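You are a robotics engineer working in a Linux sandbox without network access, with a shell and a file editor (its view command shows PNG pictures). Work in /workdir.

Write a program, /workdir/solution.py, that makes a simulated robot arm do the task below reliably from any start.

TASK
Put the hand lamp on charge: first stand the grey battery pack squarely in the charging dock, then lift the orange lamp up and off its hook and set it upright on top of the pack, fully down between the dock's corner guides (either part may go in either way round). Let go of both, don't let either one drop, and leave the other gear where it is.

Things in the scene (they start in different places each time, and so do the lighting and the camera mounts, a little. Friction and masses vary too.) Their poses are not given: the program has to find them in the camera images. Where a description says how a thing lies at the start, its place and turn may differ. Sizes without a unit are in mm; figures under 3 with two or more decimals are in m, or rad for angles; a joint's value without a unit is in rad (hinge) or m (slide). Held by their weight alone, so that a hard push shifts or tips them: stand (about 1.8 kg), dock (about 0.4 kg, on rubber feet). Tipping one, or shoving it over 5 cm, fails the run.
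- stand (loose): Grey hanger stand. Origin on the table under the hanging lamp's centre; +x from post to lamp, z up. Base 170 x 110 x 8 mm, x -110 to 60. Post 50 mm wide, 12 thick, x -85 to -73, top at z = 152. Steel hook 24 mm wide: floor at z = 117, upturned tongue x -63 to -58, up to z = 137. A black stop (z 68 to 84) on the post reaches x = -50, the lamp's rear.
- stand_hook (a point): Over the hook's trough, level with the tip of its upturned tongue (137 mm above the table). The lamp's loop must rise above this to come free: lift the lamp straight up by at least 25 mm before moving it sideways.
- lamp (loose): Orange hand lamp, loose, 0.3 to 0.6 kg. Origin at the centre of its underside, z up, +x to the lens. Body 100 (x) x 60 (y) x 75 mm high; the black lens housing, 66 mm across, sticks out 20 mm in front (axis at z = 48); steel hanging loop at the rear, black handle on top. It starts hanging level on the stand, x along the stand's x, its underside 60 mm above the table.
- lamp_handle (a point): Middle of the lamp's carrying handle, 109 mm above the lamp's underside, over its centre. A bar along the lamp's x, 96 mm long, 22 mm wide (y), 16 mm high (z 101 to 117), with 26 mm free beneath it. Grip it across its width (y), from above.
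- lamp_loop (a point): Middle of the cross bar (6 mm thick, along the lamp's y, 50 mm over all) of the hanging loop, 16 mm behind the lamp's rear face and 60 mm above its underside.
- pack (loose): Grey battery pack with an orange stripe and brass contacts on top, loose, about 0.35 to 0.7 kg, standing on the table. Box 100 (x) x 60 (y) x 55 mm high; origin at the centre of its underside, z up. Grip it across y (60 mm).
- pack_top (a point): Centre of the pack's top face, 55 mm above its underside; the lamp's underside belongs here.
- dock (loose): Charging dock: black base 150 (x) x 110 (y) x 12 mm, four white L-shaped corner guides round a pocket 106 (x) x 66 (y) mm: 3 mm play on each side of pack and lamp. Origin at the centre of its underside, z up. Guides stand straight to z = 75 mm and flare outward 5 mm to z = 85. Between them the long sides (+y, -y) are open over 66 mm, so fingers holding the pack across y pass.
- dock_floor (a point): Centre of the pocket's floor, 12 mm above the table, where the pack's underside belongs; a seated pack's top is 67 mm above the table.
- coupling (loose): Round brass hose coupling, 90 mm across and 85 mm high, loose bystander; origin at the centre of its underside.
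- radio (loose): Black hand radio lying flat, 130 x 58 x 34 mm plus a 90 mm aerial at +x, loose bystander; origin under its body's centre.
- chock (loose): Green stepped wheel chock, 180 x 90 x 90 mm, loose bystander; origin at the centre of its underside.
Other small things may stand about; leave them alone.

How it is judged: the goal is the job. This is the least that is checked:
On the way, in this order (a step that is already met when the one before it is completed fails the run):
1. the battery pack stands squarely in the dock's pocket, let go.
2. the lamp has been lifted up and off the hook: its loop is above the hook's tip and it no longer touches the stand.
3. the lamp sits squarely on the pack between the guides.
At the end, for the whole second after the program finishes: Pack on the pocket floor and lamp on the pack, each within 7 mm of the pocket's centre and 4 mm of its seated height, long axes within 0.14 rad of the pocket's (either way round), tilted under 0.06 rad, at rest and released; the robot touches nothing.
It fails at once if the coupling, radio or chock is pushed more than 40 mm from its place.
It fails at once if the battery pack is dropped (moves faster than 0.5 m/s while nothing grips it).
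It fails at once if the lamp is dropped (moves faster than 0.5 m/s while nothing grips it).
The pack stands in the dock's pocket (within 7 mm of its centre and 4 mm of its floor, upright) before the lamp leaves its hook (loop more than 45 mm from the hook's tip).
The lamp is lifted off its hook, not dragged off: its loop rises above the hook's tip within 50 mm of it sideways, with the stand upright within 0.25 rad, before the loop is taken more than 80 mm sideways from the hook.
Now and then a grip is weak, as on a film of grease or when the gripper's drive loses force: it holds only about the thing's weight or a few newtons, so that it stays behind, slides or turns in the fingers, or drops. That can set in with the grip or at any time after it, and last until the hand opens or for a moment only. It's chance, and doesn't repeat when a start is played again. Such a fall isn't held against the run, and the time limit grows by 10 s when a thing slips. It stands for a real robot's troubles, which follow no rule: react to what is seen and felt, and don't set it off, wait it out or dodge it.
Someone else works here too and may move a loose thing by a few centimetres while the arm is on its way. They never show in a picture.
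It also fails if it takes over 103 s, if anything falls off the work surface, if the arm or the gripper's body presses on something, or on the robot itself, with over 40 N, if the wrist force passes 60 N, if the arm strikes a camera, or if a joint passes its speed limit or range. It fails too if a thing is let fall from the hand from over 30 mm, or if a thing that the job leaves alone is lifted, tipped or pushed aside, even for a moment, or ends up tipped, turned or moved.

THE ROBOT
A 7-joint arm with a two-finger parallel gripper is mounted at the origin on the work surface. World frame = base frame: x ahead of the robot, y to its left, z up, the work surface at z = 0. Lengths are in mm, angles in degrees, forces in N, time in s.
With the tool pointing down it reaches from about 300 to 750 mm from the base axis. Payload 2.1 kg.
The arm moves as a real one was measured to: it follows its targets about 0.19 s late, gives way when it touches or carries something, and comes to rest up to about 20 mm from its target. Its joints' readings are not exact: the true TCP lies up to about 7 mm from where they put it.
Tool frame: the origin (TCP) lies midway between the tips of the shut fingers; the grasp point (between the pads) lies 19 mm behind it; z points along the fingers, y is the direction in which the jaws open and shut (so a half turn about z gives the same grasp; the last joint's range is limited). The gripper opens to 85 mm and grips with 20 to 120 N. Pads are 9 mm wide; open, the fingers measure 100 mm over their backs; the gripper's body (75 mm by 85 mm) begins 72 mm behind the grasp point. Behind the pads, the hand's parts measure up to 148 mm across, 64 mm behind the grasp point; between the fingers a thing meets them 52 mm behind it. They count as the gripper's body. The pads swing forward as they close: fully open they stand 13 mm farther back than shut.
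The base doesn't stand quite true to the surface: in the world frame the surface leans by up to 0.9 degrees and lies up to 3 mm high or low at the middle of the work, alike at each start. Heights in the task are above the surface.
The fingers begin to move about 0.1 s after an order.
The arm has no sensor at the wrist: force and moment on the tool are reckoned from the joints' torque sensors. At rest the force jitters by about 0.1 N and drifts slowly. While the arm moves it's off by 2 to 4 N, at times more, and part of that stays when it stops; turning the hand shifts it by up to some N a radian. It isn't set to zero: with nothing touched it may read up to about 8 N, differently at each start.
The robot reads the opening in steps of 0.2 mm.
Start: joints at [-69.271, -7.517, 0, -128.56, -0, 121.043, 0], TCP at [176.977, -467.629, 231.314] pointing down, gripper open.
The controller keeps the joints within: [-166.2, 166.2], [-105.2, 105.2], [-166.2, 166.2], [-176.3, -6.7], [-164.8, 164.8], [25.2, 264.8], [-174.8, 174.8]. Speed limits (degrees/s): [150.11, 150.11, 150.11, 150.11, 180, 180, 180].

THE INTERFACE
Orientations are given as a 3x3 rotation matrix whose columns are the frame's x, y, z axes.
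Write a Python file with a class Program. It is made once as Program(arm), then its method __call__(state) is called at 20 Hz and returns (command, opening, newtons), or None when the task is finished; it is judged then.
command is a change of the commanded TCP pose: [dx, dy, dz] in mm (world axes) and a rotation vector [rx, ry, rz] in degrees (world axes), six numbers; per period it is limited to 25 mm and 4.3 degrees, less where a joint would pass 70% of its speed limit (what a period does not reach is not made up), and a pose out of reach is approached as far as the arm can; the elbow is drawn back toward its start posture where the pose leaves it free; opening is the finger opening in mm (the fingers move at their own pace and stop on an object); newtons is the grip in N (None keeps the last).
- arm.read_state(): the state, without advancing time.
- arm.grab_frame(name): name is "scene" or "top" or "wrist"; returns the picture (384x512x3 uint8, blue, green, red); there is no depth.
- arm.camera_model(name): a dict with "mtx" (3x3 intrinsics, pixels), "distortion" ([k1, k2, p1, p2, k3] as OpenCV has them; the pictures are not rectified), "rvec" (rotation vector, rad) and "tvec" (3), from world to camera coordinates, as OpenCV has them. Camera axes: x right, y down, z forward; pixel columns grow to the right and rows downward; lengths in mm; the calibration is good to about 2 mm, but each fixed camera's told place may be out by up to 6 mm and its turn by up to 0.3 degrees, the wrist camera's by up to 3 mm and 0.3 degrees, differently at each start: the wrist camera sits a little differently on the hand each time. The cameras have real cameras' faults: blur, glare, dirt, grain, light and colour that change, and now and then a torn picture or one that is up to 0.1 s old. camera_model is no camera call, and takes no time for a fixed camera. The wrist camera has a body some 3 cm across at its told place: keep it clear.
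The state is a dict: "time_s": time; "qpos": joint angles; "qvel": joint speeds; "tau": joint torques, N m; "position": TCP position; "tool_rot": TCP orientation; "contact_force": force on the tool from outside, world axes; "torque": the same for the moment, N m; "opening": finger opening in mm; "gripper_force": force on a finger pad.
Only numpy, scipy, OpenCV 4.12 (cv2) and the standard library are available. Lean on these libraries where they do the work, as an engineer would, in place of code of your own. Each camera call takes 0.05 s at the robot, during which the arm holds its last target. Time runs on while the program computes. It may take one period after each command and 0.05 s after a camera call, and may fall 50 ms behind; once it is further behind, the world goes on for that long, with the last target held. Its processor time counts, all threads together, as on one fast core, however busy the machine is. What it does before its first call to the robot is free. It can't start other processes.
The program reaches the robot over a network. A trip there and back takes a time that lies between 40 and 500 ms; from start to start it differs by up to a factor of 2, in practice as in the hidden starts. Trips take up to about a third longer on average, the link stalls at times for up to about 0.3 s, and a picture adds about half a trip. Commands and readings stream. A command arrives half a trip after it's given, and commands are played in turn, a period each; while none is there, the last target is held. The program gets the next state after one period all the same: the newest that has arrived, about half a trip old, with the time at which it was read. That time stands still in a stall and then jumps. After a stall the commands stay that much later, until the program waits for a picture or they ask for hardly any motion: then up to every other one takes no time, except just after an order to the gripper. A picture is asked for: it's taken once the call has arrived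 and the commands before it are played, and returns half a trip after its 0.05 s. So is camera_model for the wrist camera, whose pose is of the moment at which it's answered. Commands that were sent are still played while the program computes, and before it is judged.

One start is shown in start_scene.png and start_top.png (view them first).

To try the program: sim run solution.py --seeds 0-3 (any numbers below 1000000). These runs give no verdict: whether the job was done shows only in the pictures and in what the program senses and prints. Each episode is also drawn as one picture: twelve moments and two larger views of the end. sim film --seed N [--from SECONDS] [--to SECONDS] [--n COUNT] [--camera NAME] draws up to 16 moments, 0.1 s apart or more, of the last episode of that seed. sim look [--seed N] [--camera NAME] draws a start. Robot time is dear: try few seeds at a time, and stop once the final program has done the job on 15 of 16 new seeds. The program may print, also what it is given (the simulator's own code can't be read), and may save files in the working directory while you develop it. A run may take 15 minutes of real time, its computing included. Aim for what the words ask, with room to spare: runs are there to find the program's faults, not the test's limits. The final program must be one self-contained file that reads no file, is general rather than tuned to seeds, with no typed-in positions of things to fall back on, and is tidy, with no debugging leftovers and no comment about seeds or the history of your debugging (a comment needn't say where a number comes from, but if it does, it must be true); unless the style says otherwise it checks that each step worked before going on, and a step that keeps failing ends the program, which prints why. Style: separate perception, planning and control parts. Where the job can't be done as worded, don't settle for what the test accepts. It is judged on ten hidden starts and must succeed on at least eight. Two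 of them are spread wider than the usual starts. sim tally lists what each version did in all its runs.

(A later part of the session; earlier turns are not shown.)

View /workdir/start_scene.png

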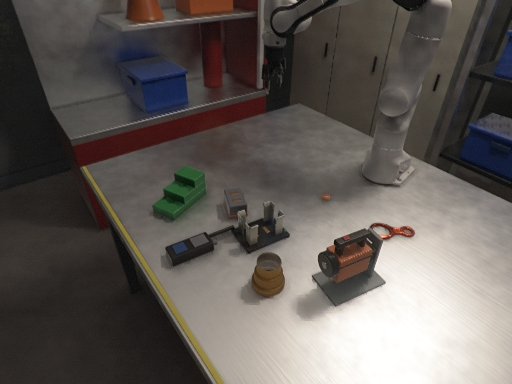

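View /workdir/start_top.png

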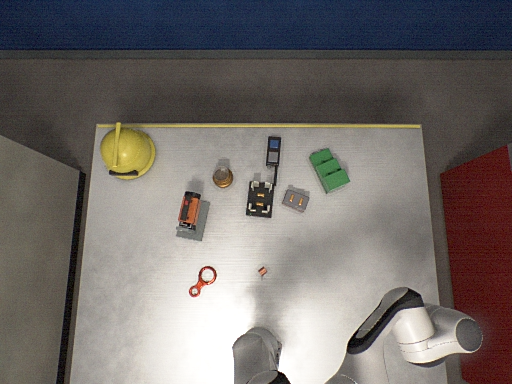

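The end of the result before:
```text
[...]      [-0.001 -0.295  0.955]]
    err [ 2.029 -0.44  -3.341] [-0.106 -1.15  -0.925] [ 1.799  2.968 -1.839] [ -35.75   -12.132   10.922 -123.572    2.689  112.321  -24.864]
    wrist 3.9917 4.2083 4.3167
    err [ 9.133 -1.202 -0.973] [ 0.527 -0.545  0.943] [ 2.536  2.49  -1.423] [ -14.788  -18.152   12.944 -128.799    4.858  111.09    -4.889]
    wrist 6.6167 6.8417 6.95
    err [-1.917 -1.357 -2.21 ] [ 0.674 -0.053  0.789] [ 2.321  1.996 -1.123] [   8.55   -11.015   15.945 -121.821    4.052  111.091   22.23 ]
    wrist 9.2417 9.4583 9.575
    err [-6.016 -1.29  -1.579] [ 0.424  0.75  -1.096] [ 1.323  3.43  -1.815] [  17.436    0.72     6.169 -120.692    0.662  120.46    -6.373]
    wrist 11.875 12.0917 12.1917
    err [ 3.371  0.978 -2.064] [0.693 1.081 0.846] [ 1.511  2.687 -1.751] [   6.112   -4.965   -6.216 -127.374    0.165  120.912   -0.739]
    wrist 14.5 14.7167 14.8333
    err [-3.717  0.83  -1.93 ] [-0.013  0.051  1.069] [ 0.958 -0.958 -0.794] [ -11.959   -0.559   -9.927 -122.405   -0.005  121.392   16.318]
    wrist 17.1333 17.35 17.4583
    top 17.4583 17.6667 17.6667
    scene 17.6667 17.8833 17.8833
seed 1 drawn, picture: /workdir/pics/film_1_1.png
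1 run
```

```bash
cd /workdir; python3 -c "
import cv2,numpy as np,pickle
sh,log=pickle.load(open('data/p0_0.pkl','rb'))
im=[s[1] for s in sh]
cv2.imwrite('m.png',np.vstack([np.hstack(im[3:6]),np.hstack(im[6:9]),np.hstack([im[0],im[9],im[10]])]))
for n,i,m,st in sh:
  if n=='wrist':
    R=cv2.Rodrigues(np.array(m['rvec']))[0]; c=-R.T@np.array(m['tvec']).ravel();print(st['tool_rot'].T@(c-st['position']),cv2.Rodrigues(st['tool_rot'].T@R.T)[0].ravel())
for st,p in log[50:130:2]: print(round(st['time_s'],3),st['position'].round(1),p.round(1),st['contact_force'].round(1))
"
```

View /workdir/m.png

View /workdir/pics/film_1_1.png

```text
[ -84.82234187  -21.79762411 -172.31929138] [-0.23446878  0.23612532 -1.55837317]
[ -84.81749871  -21.8059522  -172.33101199] [-0.23451046  0.23614918 -1.55839844]
[ -84.81861001  -21.81853302 -172.32869713] [-0.23452959  0.23611799 -1.55843217]
[ -84.82704227  -21.81568573 -172.33622208] [-0.23451936  0.2361537  -1.55838146]
[ -84.82233598  -21.80880552 -172.31889482] [-0.23447854  0.23613656 -1.55840508]
[ -84.82593669  -21.81641664 -172.32351966] [-0.23446021  0.23615784 -1.55840264]
[ -84.82225165  -21.80752517 -172.32333833] [-0.23448064  0.23611778 -1.55839165]
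3.192 [ 438.4 -212.1  294.8] [ 450. -200.  300.] [ 2.1  1.5 -1.5]
3.292 [ 444.7 -206.4  295.8] [ 450. -200.  300.] [ 2.2  2.  -0.9]
3.383 [ 448.8 -202.9  296.3] [ 450. -200.  300.] [ 1.6  2.2 -0.7]
3.492 [ 451.4 -200.9  296.4] [ 450. -200.  300.] [ 3.   2.5 -2. ]
3.592 [ 452.1 -200.5  296.3] [ 450. -200.  300.] [ 3.5  3.4 -2.1]
3.683 [ 452.1 -200.7  296.3] [ 450. -200.  300.] [ 3.   3.  -2.3]
3.792 [ 451.9 -200.9  296.4] [ 450. -200.  300.] [ 2.5  3.5 -2.8]
3.883 [ 451.9 -200.8  296.5] [ 450. -200.  300.] [ 2.4  3.3 -2.4]
3.992 [ 452.  -200.4  296.7] [ 450. -200.  300.] [ 1.8  3.  -1.8]
4.417 [ 452.4 -199.6  296.7] [ 450.  -197.5  300. ] [ 1.5  2.8 -2.3]
4.517 [ 452.4 -199.6  296.7] [ 450.  -190.3  300. ] [ 1.5  2.7 -2.5]
4.617 [ 452.5 -199.1  296.7] [ 450.  -179.2  300. ] [ 1.   1.9 -1.7]
4.717 [ 453.1 -196.7  296.6] [ 450.  -164.9  300. ] [ 1.6  2.3 -1.6]
4.808 [ 454.4 -192.   296.4] [ 450.  -148.1  300. ] [ 2.6  1.9 -0.6]
4.917 [ 456.8 -182.7  296.1] [ 450.  -129.6  300. ] [ 1.3  1.1 -2.1]
5.017 [ 459.6 -170.4  296.3] [ 450. -110.  300.] [3.3 1.9 0.3]
5.117 [ 461.8 -154.6  296.5] [450. -90. 300.] [ 2.8  2.2 -0.5]
5.217 [ 463.1 -135.5  296.8] [450.  -70.4 300. ] [ 2.7  2.8 -1.4]
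5.317 [ 463.5 -114.5  297.3] [450.  -51.9 300. ] [ 2.6  2.8 -0.3]
5.417 [463.2 -93.3 297.9] [450.  -35.1 300. ] [ 2.6  1.7 -1.8]
5.517 [462.7 -72.9 298.4] [450.  -20.8 300. ] [ 3.1  2.9 -0.8]
5.617 [462.  -54.  298.8] [450.   -9.7 300. ] [ 1.4  2.  -1.2]
5.717 [461.4 -37.3 298.9] [450.   -2.5 300. ] [ 1.6  2.1 -1.8]
5.817 [460.8 -23.2 298.9] [450.   0. 300.] [ 2.   2.8 -1.8]
5.908 [460.4 -13.4 298.9] [450.   0. 300.] [ 2.1  4.  -1.2]
6.017 [460.1  -5.8 298.7] [450.   0. 300.] [ 2.3  2.9 -2. ]
6.117 [459.9  -2.5 298.6] [450.   0. 300.] [ 2.1  2.6 -1.7]
6.217 [459.8  -1.8 298.5] [450.   0. 300.] [ 1.2  2.5 -1.5]
6.308 [459.6  -2.  298.6] [450.   0. 300.] [ 0.8  2.5 -1.7]
6.417 [459.4  -2.2 298.8] [450.   0. 300.] [ 0.7  2.4 -1.4]
6.517 [459.3  -1.9 298.9] [450.   0. 300.] [ 1.9  2.  -1.4]
6.617 [459.1  -1.2 299. ] [450.   0. 300.] [ 2.5  2.5 -1.4]
7.05 [458.8   0.8 299.2] [450.    2.8 300. ] [ 3.4  2.6 -1.3]
7.15 [458.7   0.8 299.2] [450.   10.7 300. ] [ 3.2  2.5 -1. ]
7.25 [458.7   1.4 299.2] [450.   22.9 300. ] [ 2.   1.9 -1.3]
7.35 [458.7   4.7 299.3] [450.   38.6 300. ] [ 2.   0.4 -1. ]
7.45 [458.5  12.4 299.3] [450.  57. 300.] [ 1.3  2.  -1.5]
7.55 [458.   24.3 299.2] [450.   77.4 300. ] [ 2.1  0.8 -1.5]
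7.65 [456.9  39.9 298.9] [450.  99. 300.] [ 2.2  0.5 -1.2]
7.75 [454.9  58.3 298.4] [450. 121. 300.] [ 3.   0.9 -0.3]
```

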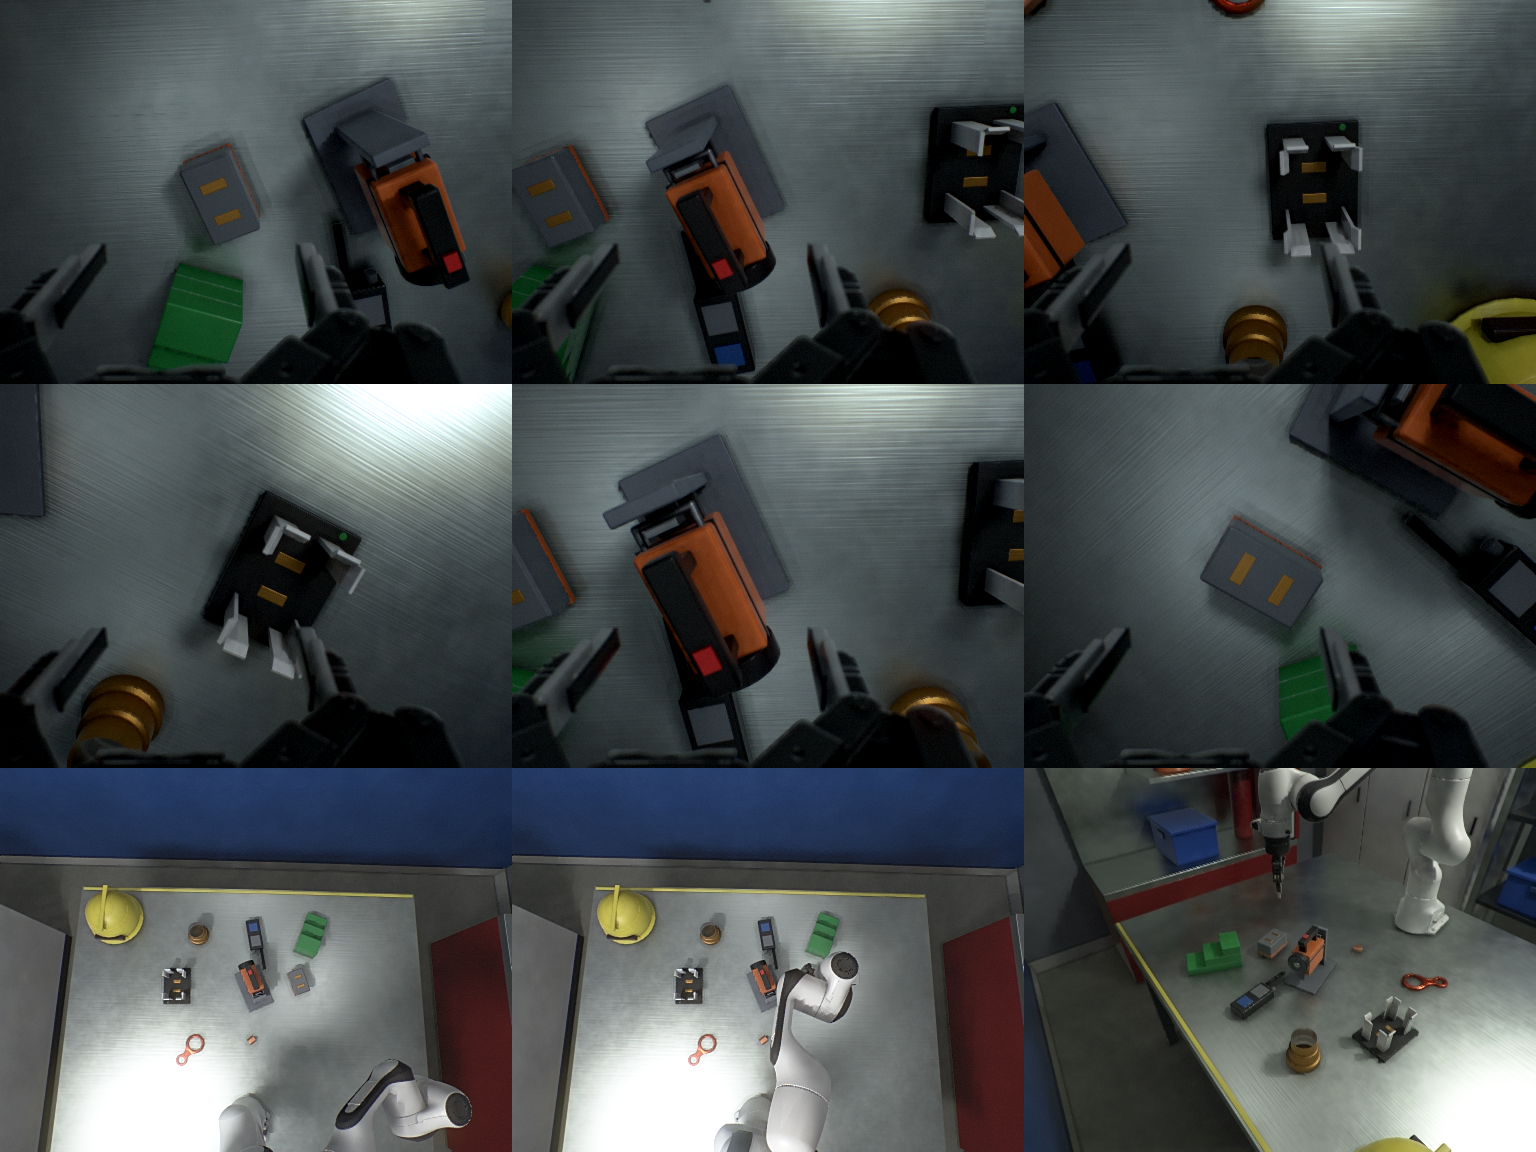

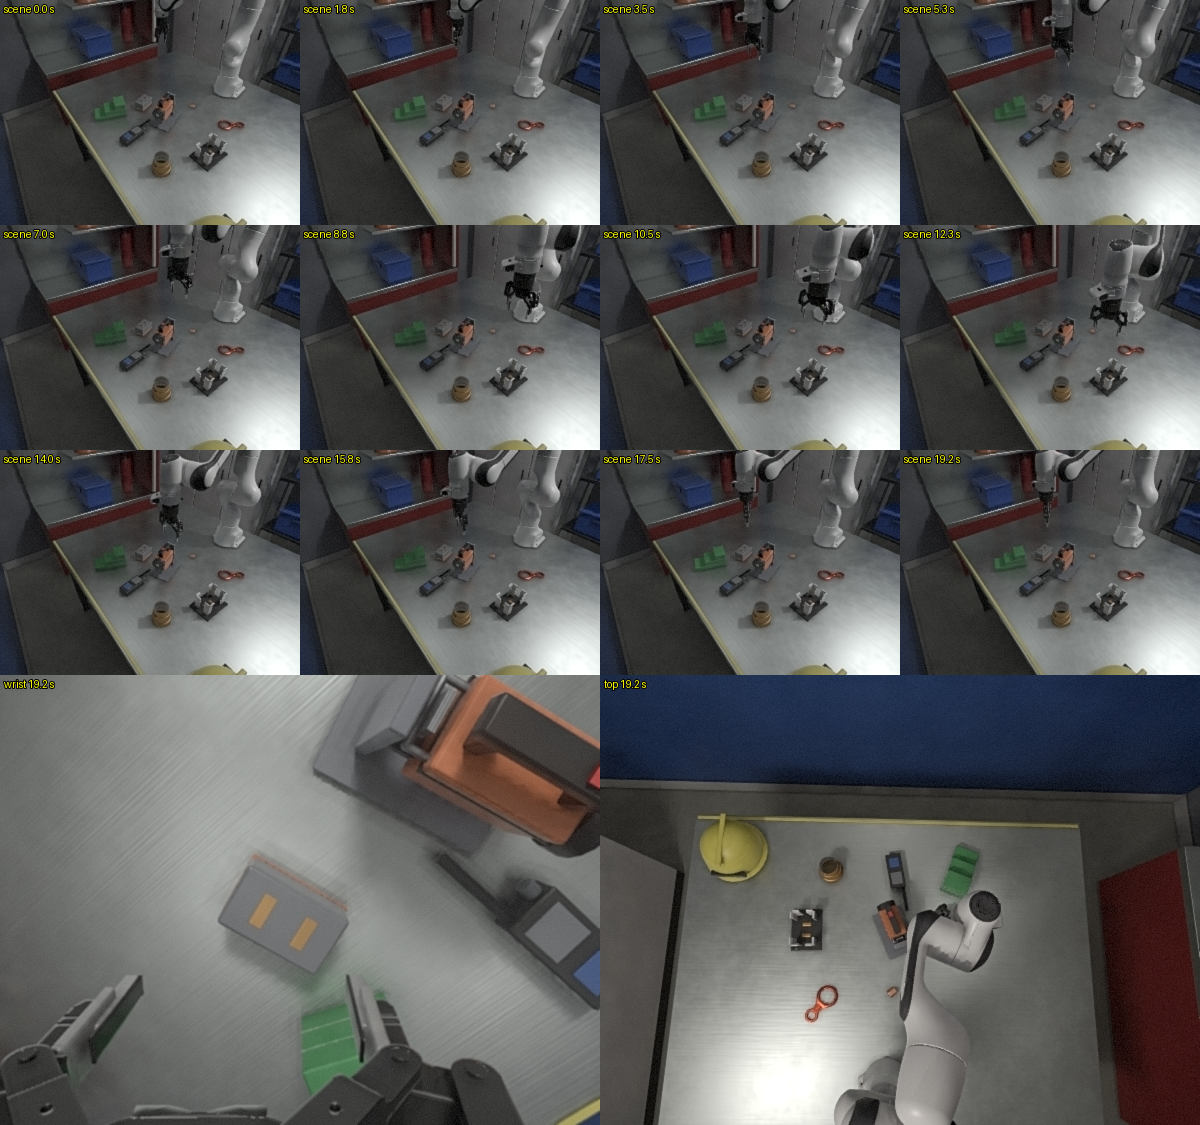

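```bash
cd /workdir; cat > dev/probe1.py <<'E'
import numpy as np, pickle, os
class Program:
    def __init__(s,arm): s.arm=arm
    def __call__(s,st):
        out=[]
        for n in('top','scene','wrist'):
            t=s.arm.read_state()['time_s']
            im=s.arm.grab_frame(n); t1=s.arm.read_state()['time_s']; out.append((n,im,s.arm.camera_model(n),dict(s.arm.read_state())))
        print('trip',s.arm.read_state()['time_s']-t1)
        pickle.dump(out,open('/workdir/data/p1_%08d.pkl'%(int(out[0][1].sum())%10**8),'wb'))
E
sim run dev/probe1.py --seeds 2-17 | grep -E "trip|ran"; python3 -c "
import cv2,numpy as np,pickle,glob
sh,log=pickle.load(open('data/p0_0.pkl','rb'))
def z(i,x,y,w=200):
    c=sh[i][1][y:y+w,x:x+w]; c=(255*(c/255.)**.6).astype('u1'); return cv2.resize(c,(700,700),interpolation=cv2.INTER_CUBIC)
cv2.imwrite('m.png',np.vstack([np.hstack([z(6,185,100),z(5,190,90)]),np.hstack([z(8,160,105,160),z(7,60,45,280)])]))
im=[pickle.load(open(f,'rb'))[0][1][90:300,90:430] for f in sorted(glob.glob('data/p1_*'))]
cv2.imwrite('m2.png',cv2.resize(np.vstack([np.hstack(im[i:i+4]) for i in range(0,16,4)]),None,fx=1.4,fy=1.4))
"
```

View /workdir/m.png

View /workdir/m2.png

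```text
seed 2: ran (2.06 s)
    trip 0.11669999999999991
seed 3: ran (2.28 s)
    trip 0.15000000000000002
seed 4: ran (2.23 s)
    trip 0.15000000000000002
seed 5: ran (1.99 s)
    trip 0.10000000000000009
seed 6: ran (2.11 s)
    trip 0.125
seed 7: ran (1.88 s)
    trip 0.07499999999999996
seed 8: ran (1.96 s)
    trip 0.0917
seed 9: ran (2.23 s)
    trip 0.14170000000000005
seed 10: ran (2.13 s)
    trip 0.125
seed 11: ran (1.92 s)
    trip 0.09160000000000001
seed 12: ran (1.94 s)
    trip 0.0917
seed 13: ran (2.23 s)
    trip 0.14159999999999995
seed 14: ran (2.11 s)
    trip 0.125
seed 15: ran (1.9 s)
    trip 0.08330000000000004
seed 16: ran (2.18 s)
    trip 0.13339999999999996
seed 17: ran (2.12 s)
    trip 0.11670000000000003
```

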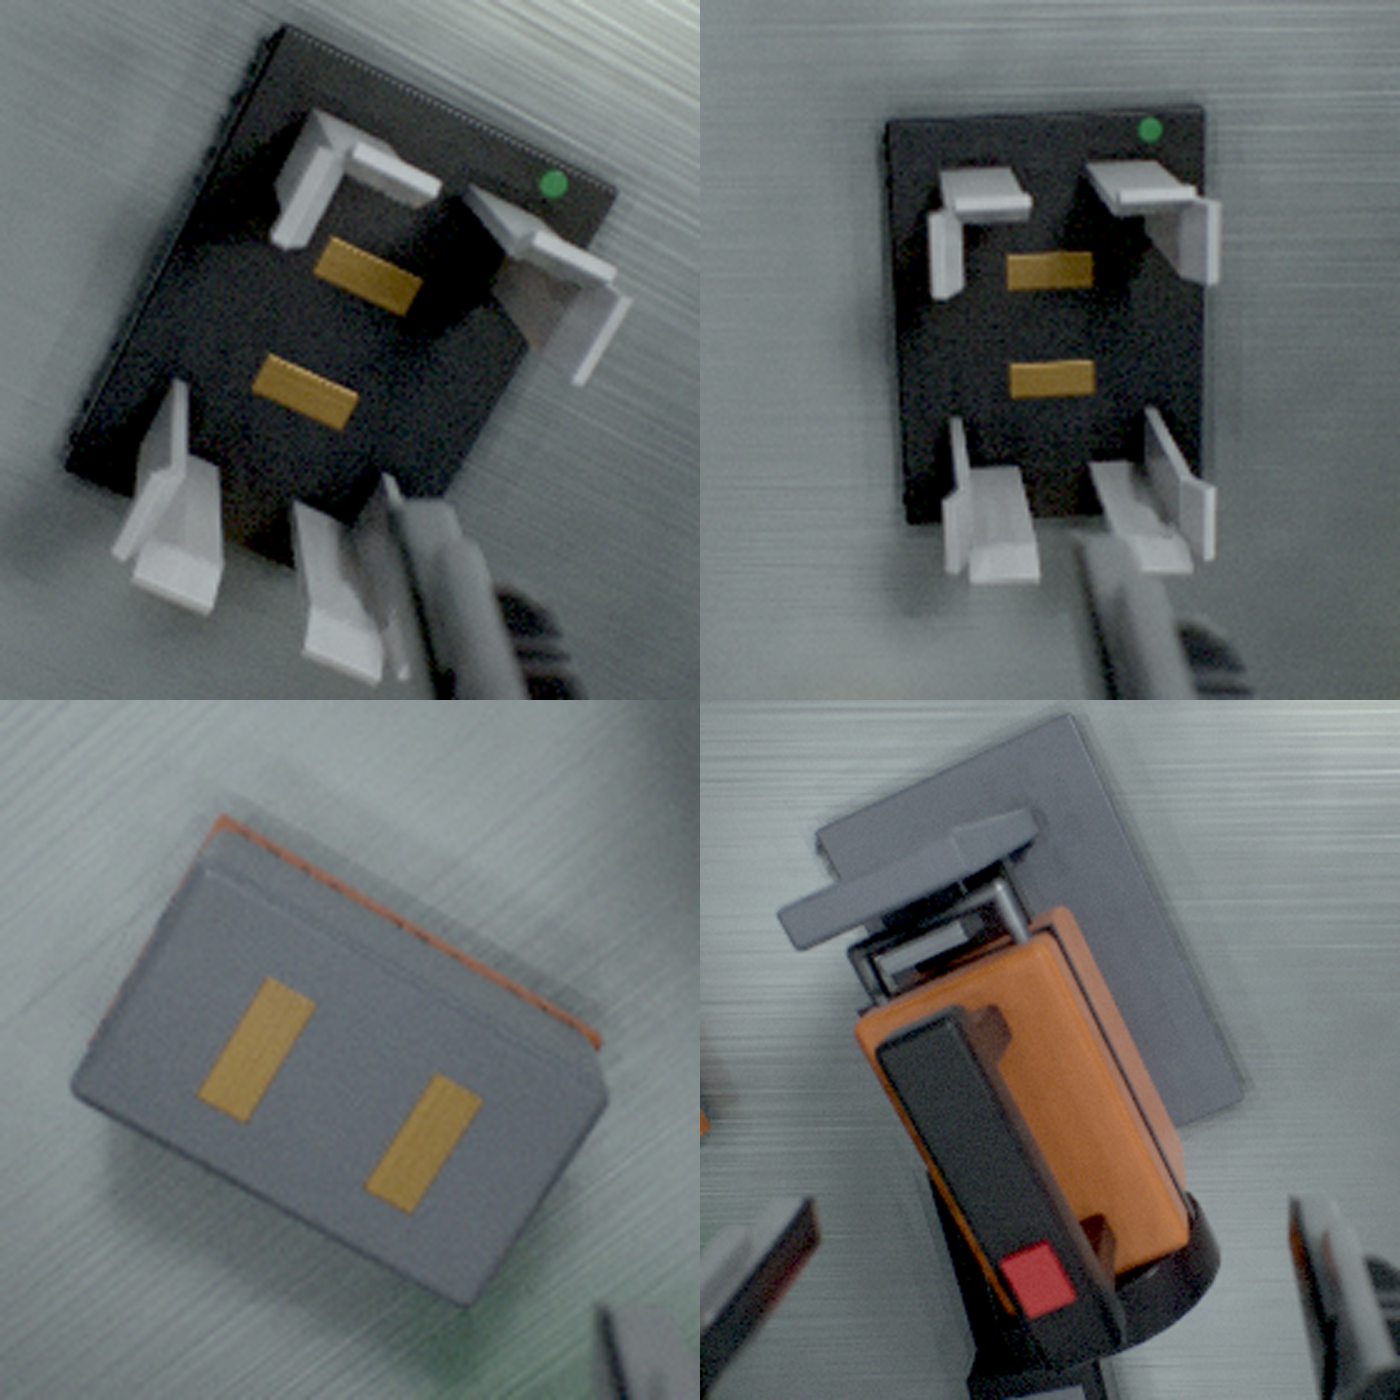

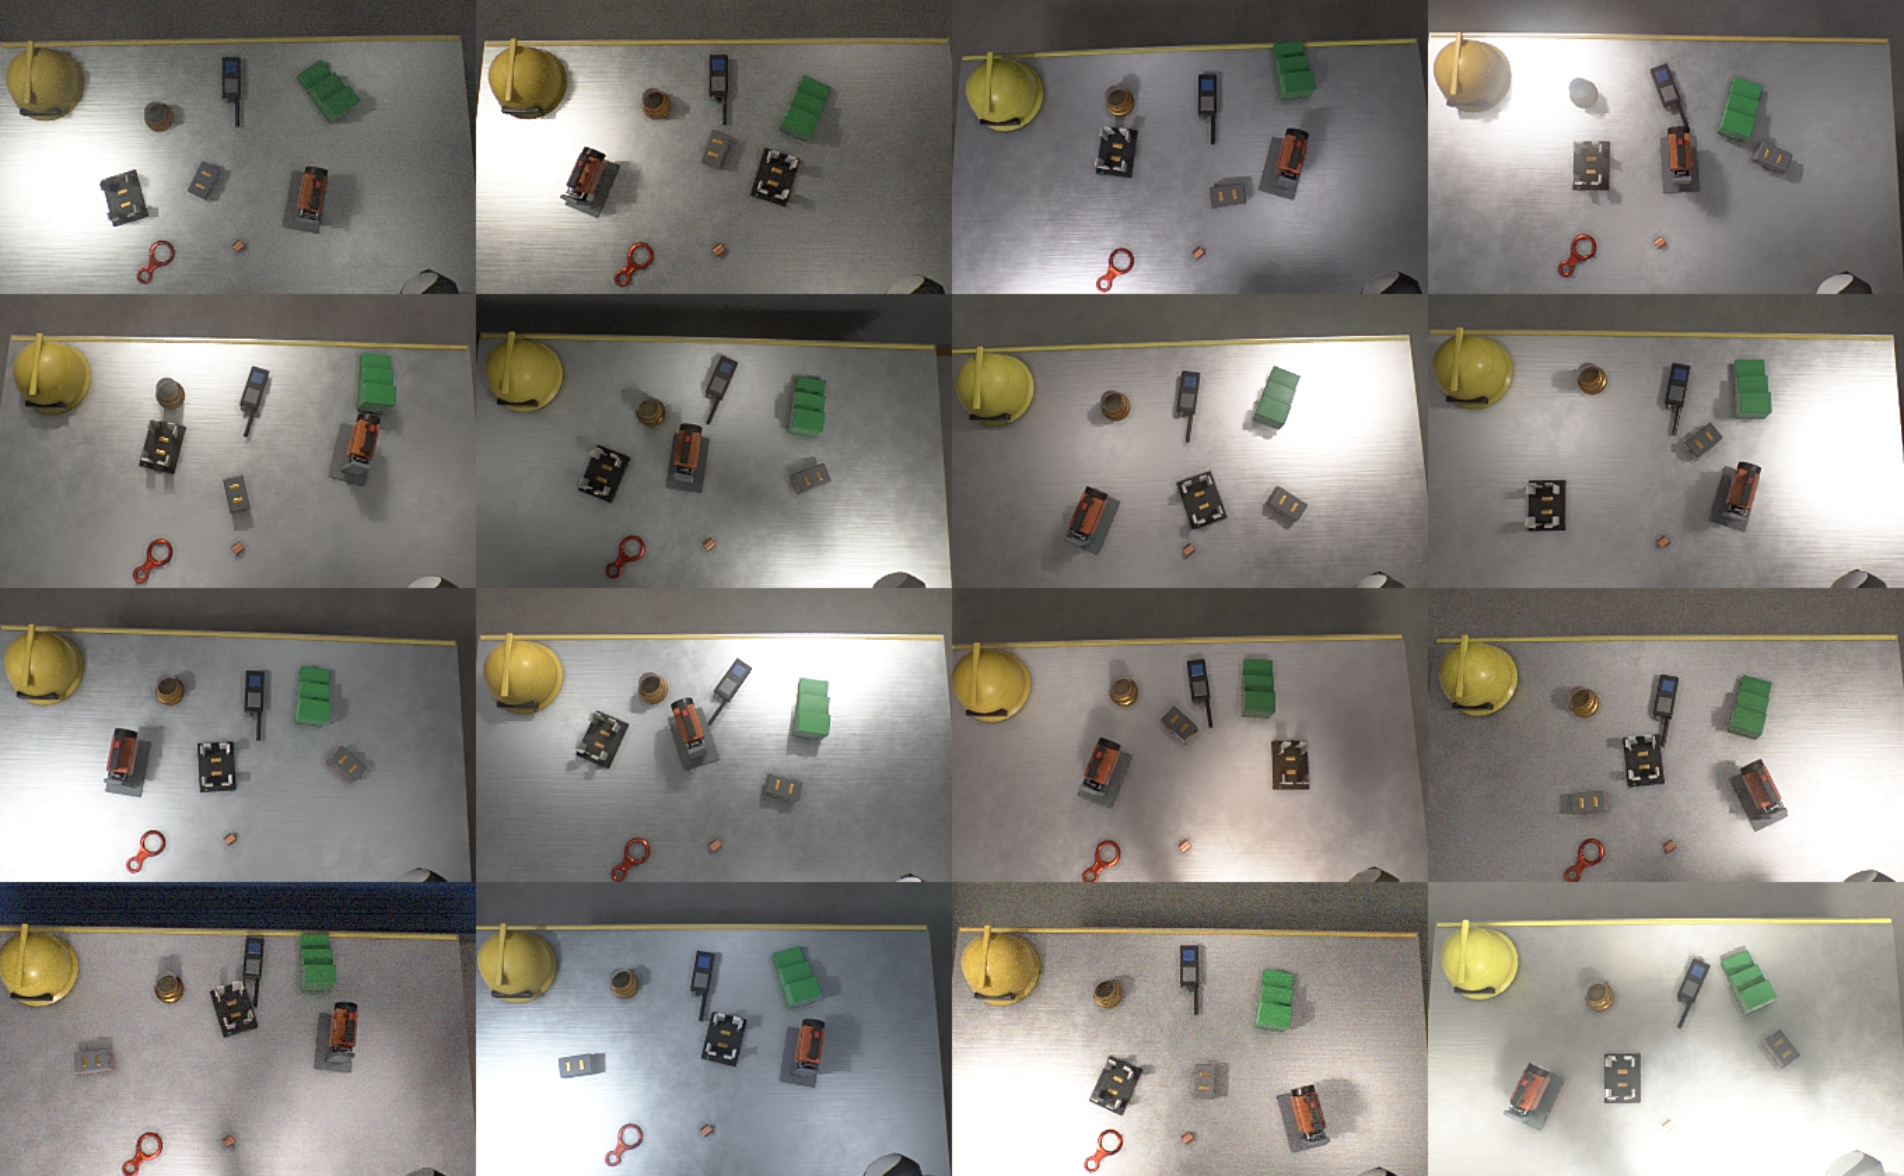

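```bash
cd /workdir; cat > dev/probe2.py <<'E'
exec(open('/workdir/dev/probe0.py').read().replace('class Program','class B'))
class Program(B):
    def ramp(s,d,T,hold=12,rv=(0,0,0)):
        n=int(T*20)
        for i in range(n):
            s.p=s.p+np.array(d)/n
            yield np.r_[np.array(d)/n,np.array(rv)/n],85,40
        for i in range(hold): yield np.zeros(6),85,40
    def run(s):
        s.p=np.array(s.st['position']); s.R=np.array(s.st['tool_rot']); R0=np.diag([1.,-1,-1])
        s.shot('top');s.shot('scene')
        yield from s.move(np.array([540,-230,260.]),R0,2); s.shot('wrist')
        yield from s.move(np.array([540,250,260.]),R0,2); s.shot('wrist')
        yield from s.move(np.array([540,0,260.]),R0,1.5); s.shot('wrist')
        for ax in range(3):
            e=np.eye(3)[ax]
            yield from s.ramp(e*24,1.5); yield from s.ramp(-e*24,1.5)
            for k in (1,1,-1): yield from s.ramp(e*4*k,.05,14)
        yield from s.ramp((0,0,-60),1.5);  s.shot('wrist'); yield from s.ramp((0,0,60),1.5)
        pickle.dump((s.shots,s.log),open('/workdir/data/p2.pkl','wb'))
E
sim run dev/probe2.py --seeds 5 | tail -3; python3 -c "import matplotlib" ; cat > dev/plot.py <<'E'
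import cv2,numpy as np
def plot(rows,t,fn='m.png',W=1600,H=220):
    out=[]
    for name,series in rows:
        im=np.full((H,W,3),255,'u1'); lo=min(np.nanmin(y) for y in series); hi=max(np.nanmax(y) for y in series)+1e-6
        X=lambda x:(x-t[0])/(t[-1]-t[0])*(W-60)+50
        for x in range(int(t[0])+1,int(t[-1])+1):
            cv2.line(im,(int(X(x)),0),(int(X(x)),H),(230,230,230)); cv2.putText(im,str(x),(int(X(x)),H-3),0,.35,(0,0,0))
        st=10**np.floor(np.log10((hi-lo)/2)); st*= 5 if (hi-lo)/st>12 else 1
        for v in np.arange(np.ceil(lo/st)*st,hi,st):
            y=int(H-15-(v-lo)/(hi-lo)*(H-30)); cv2.line(im,(50,y),(W,y),(215,215,215)); cv2.putText(im,'%.4g'%v,(0,y),0,.35,(0,0,0))
        for y,c in zip(series,[(0,0,220),(0,150,0),(220,0,0),(0,0,0),(200,0,200)]):
            cv2.polylines(im,[np.c_[X(t),H-15-(y-lo)/(hi-lo)*(H-30)].astype('i4')],False,c,1,cv2.LINE_AA)
        cv2.putText(im,name,(60,12),0,.5,(0,0,0)); out.append(im)
    cv2.imwrite(fn,np.vstack(out))
E
python3 -c "
import sys;sys.path.insert(0,'dev')
from plot import *
import pickle
from scipy.spatial.transform import Rotation as Ro
sh,log=pickle.load(open('data/p2.pkl','rb'))
log=[l for l in log if l[0]['time_s']>9]
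t=np.array([l[0]['time_s'] for l in log]);P=np.array([l[0]['position'] for l in log]);C=np.array([l[1] for l in log]);F=np.array([l[0]['contact_force'] for l in log])
rv=np.array([Ro.from_matrix(l[0]['tool_rot']@np.diag([1,-1,-1])).as_rotvec(degrees=True) for l in log])
Q=np.array([l[0]['qpos'] for l in log])
plot([('xyz'[i],[C[:,i],P[:,i]]) for i in range(3)]+[('rot',rv.T),('F',F.T),('q135',(Q-Q[0])[:,[0,2,4,6]].T),('q246',(Q-Q[0])[:,[1,3,5]].T)],t)
cv2.imwrite('m2.png',np.vstack([np.hstack([sh[2][1],sh[3][1]]),np.hstack([sh[4][1],sh[5][1]])]))
"
```

View /workdir/m.png

View /workdir/m2.png

```text
    wrist 30.675 30.8833 30.975
seed 5 drawn, picture: /workdir/pics/film_18_5.png
1 run
Traceback (most recent call last):
  File "<string>", line 1, in <module>
    import matplotlib
ModuleNotFoundError: No module named 'matplotlib'
```

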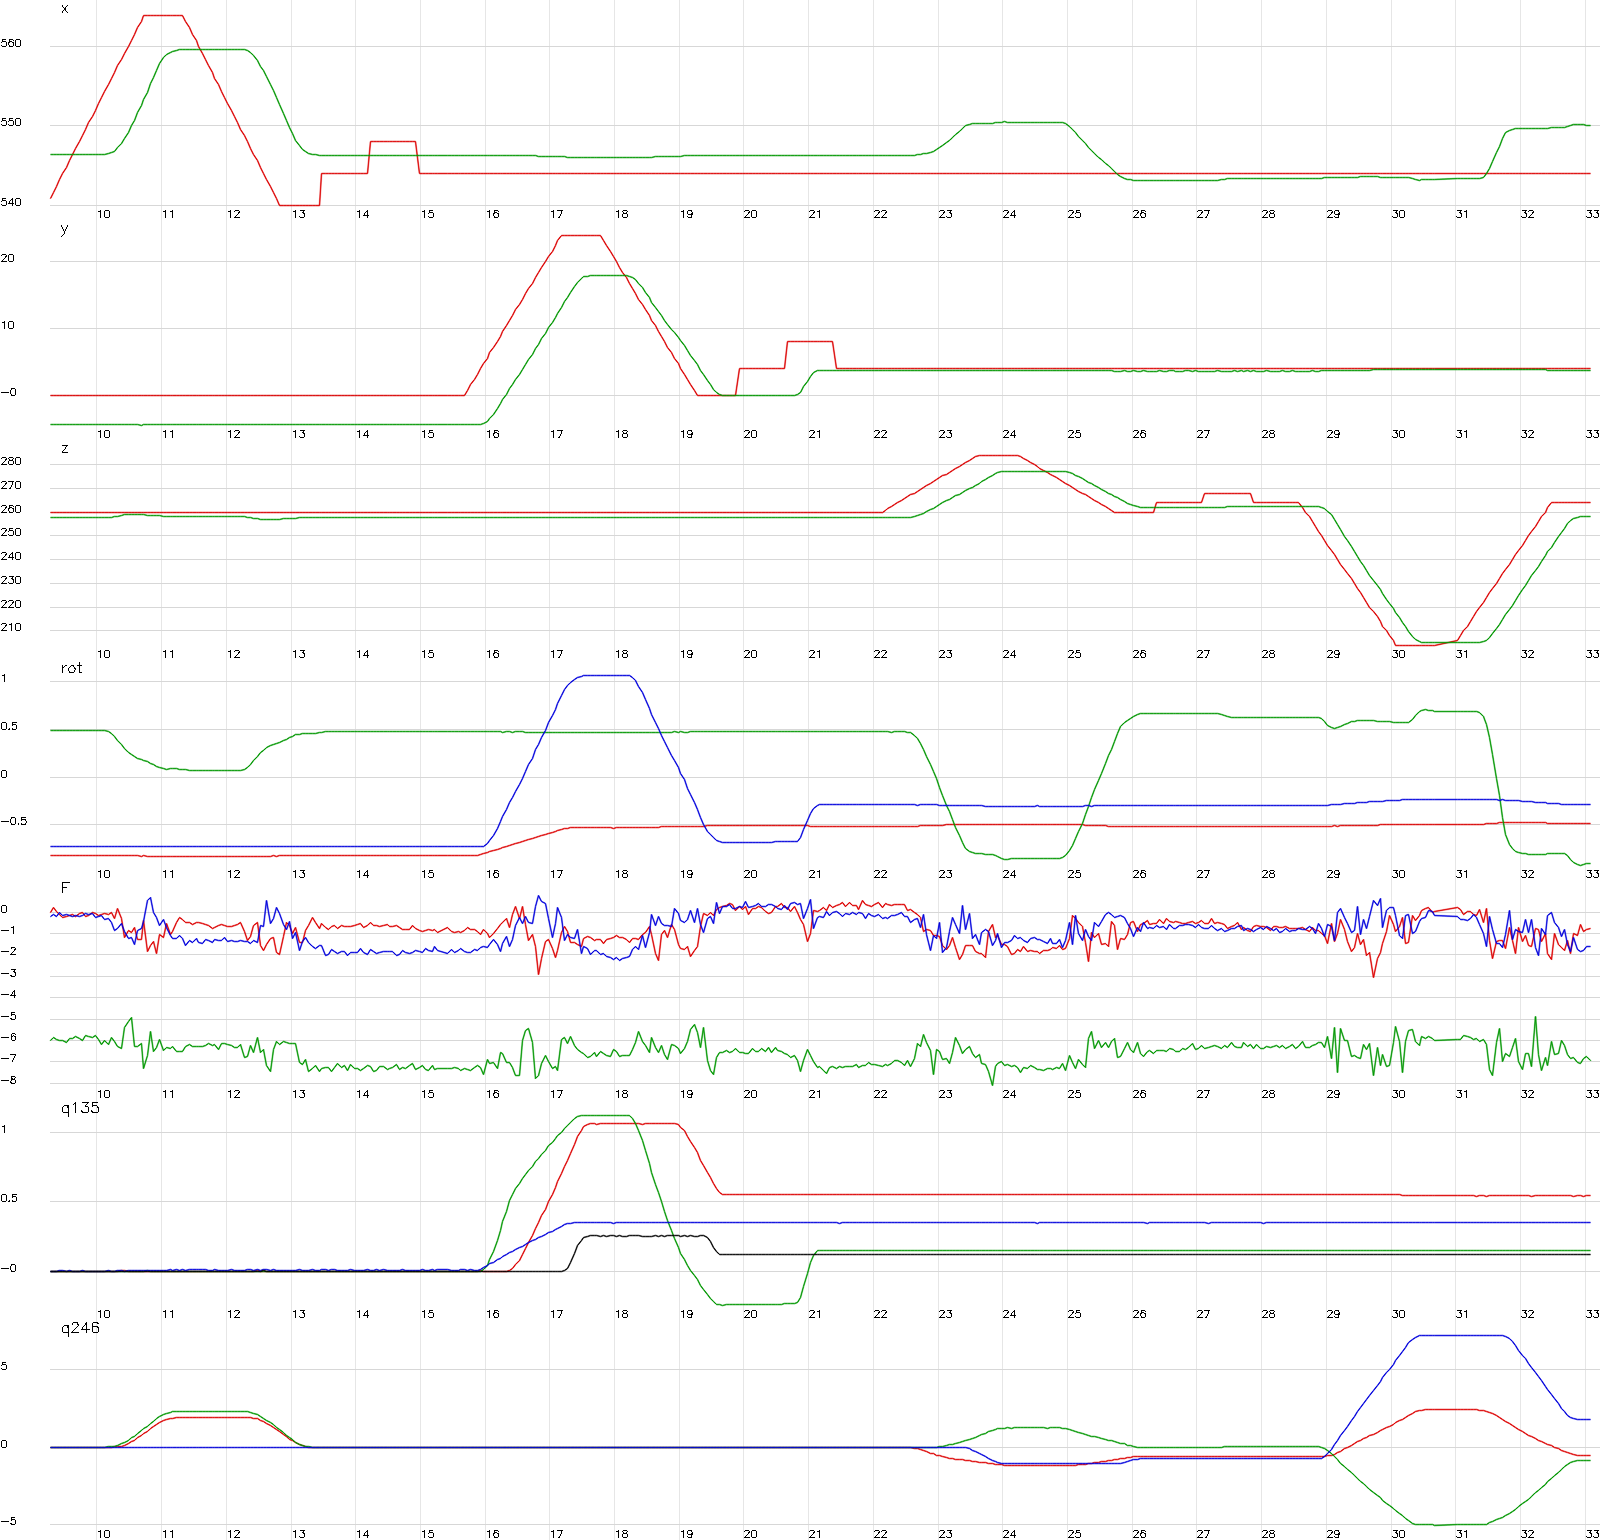

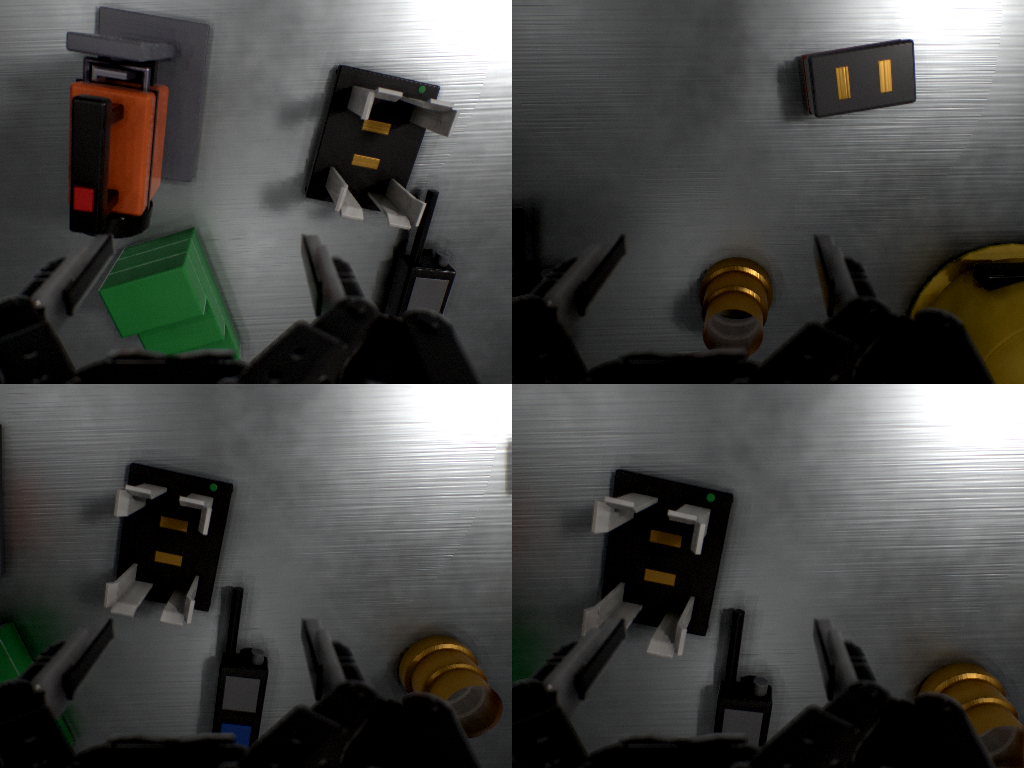

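```bash
cd /workdir; cat > dev/fric.py <<'E'
import numpy as np,pickle
from scipy.spatial.transform import Rotation as Ro
np.set_printoptions(precision=3,suppress=True,linewidth=200)
DH=[(0,333,0),(0,0,-90),(0,316,90),(82.5,0,90),(-82.5,384,-90),(0,0,90),(88,0,90)]
def fk(q):
    T=np.eye(4);Z=[];O=[]
    for (a,d,al),th in zip(DH,np.radians(q)):
        ca,sa=np.cos(np.radians(al)),np.sin(np.radians(al));c,s=np.cos(th),np.sin(th)
        T=T@np.array([[c,-s,0,a],[s*ca,c*ca,-sa,-d*sa],[s*sa,c*sa,ca,d*ca],[0,0,0,1]]);Z.append(T[:3,2]);O.append(T[:3,3])
    return T,np.array(Z),np.array(O)
def jac(q,p):
    T,Z,O=fk(q); return np.vstack([np.cross(Z,p-O).T*np.pi/180,Z.T])
if __name__=='__main__':
  for f in('p0_0','p2'):
    sh,log=pickle.load(open(f'data/{f}.pkl','rb'))
    st=log[40][0];T,_,_=fk(st['qpos']);print(T[:3,:3].T@(st['position']-T[:3,3]),T[:3,:3].T@st['tool_rot'])
    for i in range(20,len(log)-1):
        st,p=log[i]
        if np.allclose(log[i-11][1],p) and not np.allclose(log[i+1][1],p) and f=='p2':
            R=np.diag([1.,-1,-1]); e=np.r_[p-st['position'],Ro.from_matrix(R@st['tool_rot'].T).as_rotvec(degrees=True)]
            J=jac(st['qpos'],st['position']); print(round(st['time_s'],1),e,np.linalg.pinv(J)@e,st['qpos']-log[i-20][0]['qpos'])
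E
python3 dev/fric.py
```

```text
[  0.     -0.    298.426] [[ 1.  0.  0.]
 [-0.  1. -0.]
 [-0.  0.  1.]]
[  0.     -0.    298.426] [[ 1. -0.  0.]
 [ 0.  1. -0.]
 [-0.  0.  1.]]
3.1 [-2.192 -0.661  3.457 -0.224  1.26   0.985] [ 0.148  0.473  0.064  1.382 -0.876 -2.012 -0.413] [ 7.566  6.925 -1.973  8.703 -1.556 -2.348 -4.256]
6.2 [-1.871  0.623  3.456 -0.746  0.856 -0.521] [ 0.309  0.559  0.072  1.477 -0.538 -2.048  1.072] [12.212  6.638 -3.637  7.262 -2.353 -0.206  9.675]
8.9 [-6.408  4.39   2.512  0.823 -0.487  0.722] [ 0.047 -1.611  0.03  -1.673  0.889  0.563 -1.024] [-2.874 -0.958 -3.51  -1.175  0.059 -0.001 -6.242]
11.3 [ 4.396  4.397  1.985  0.826 -0.081  0.728] [ 0.014  0.593  0.058  1.016  0.919 -0.329 -1.056] [ 0.     1.873  0.     2.18   0.008 -0.    -0.   ]
13.4 [-6.303  4.353  2.272  0.817 -0.465  0.724] [ 0.047 -1.565  0.029 -1.648  0.882  0.562 -1.025] [ 0.002 -1.91  -0.001 -2.205 -0.001  0.001  0.001]
14.2 [-2.242  4.349  2.345  0.815 -0.474  0.725] [ 0.047 -0.883  0.028 -0.815  0.887  0.42  -1.03 ] [-0.    -0.118  0.    -0.138  0.001 -0.     0.001]
14.9 [ 1.751  4.377  2.347  0.816 -0.473  0.727] [ 0.048 -0.202  0.029  0.007  0.895  0.278 -1.035] [-0.001 -0.    -0.001  0.001 -0.001  0.001  0.   ]
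15.7 [-2.235  4.37   2.349  0.815 -0.475  0.726] [ 0.048 -0.883  0.03  -0.815  0.887  0.421 -1.028] [-0.001 -0.    -0.002  0.     0.001 -0.001 -0.   ]
17.8 [-1.95   6.111  2.363  0.53  -0.465 -1.064] [ 0.197 -0.786  0.2   -0.697  0.592  0.385  1.207] [0.752 0.001 0.333 0.    0.119 0.    0.253]
19.9 [-2.231  0.032  2.377  0.507 -0.477  0.683] [-0.105 -0.882 -0.121 -0.815  0.536  0.422 -1.14 ] [-0.511  0.001 -0.536 -0.     0.001 -0.    -0.136]
20.6 [-2.242  3.949  2.364  0.507 -0.475  0.674] [ 0.097 -0.879  0.085 -0.811  0.543  0.416 -0.725] [-0.013  0.     0.008 -0.     0.    -0.001 -0.004]
21.4 [-2.223  4.281  2.369  0.513 -0.474  0.29 ] [ 0.111 -0.87   0.102 -0.799  0.556  0.413 -0.315] [ 0.     0.     0.39   0.     0.001 -0.001  0.   ]
22.1 [-2.233  0.278  2.365  0.513 -0.473  0.288] [-0.096 -0.878 -0.109 -0.811  0.55   0.418 -0.728] [ 0.001 -0.     0.004  0.001  0.    -0.    -0.   ]
24.2 [-6.439  0.254  6.796  0.494  0.852  0.303] [-0.082 -0.636 -0.119  0.459  0.562 -1.936 -0.744] [ 0.002 -0.422  0.001  1.052 -0.    -1.067 -0.001]
26.3 [ 0.887  0.342 -1.899  0.516 -0.664  0.296] [-0.09  -0.334 -0.115 -0.831  0.544  1.173 -0.722] [-0.     0.5   -0.001 -0.779  0.     0.31   0.   ]
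27.1 [ 0.893  0.347  2.092  0.516 -0.663  0.295] [-0.089 -0.491 -0.114 -0.422  0.546  0.606 -0.726] [ 0.001  0.016 -0.    -0.01  -0.001  0.019 -0.001]
27.8 [ 0.603  0.354  5.761  0.516 -0.621  0.297] [-0.088 -0.652 -0.113 -0.056  0.548  0.038 -0.731] [-0.001  0.001 -0.001  0.042 -0.001  0.001  0.   ]
28.6 [ 0.619  0.346  1.78   0.515 -0.624  0.297] [-0.089 -0.493 -0.114 -0.462  0.545  0.606 -0.727] [-0.     0.001 -0.001  0.001  0.     0.001 -0.001]
30.7 [ 0.738  0.15  -0.872  0.492 -0.687  0.235] [-0.122 -0.355 -0.079 -0.74   0.563  1.084 -0.736] [-0.01   1.677 -0.    -2.32   0.     3.898  0.001]
```

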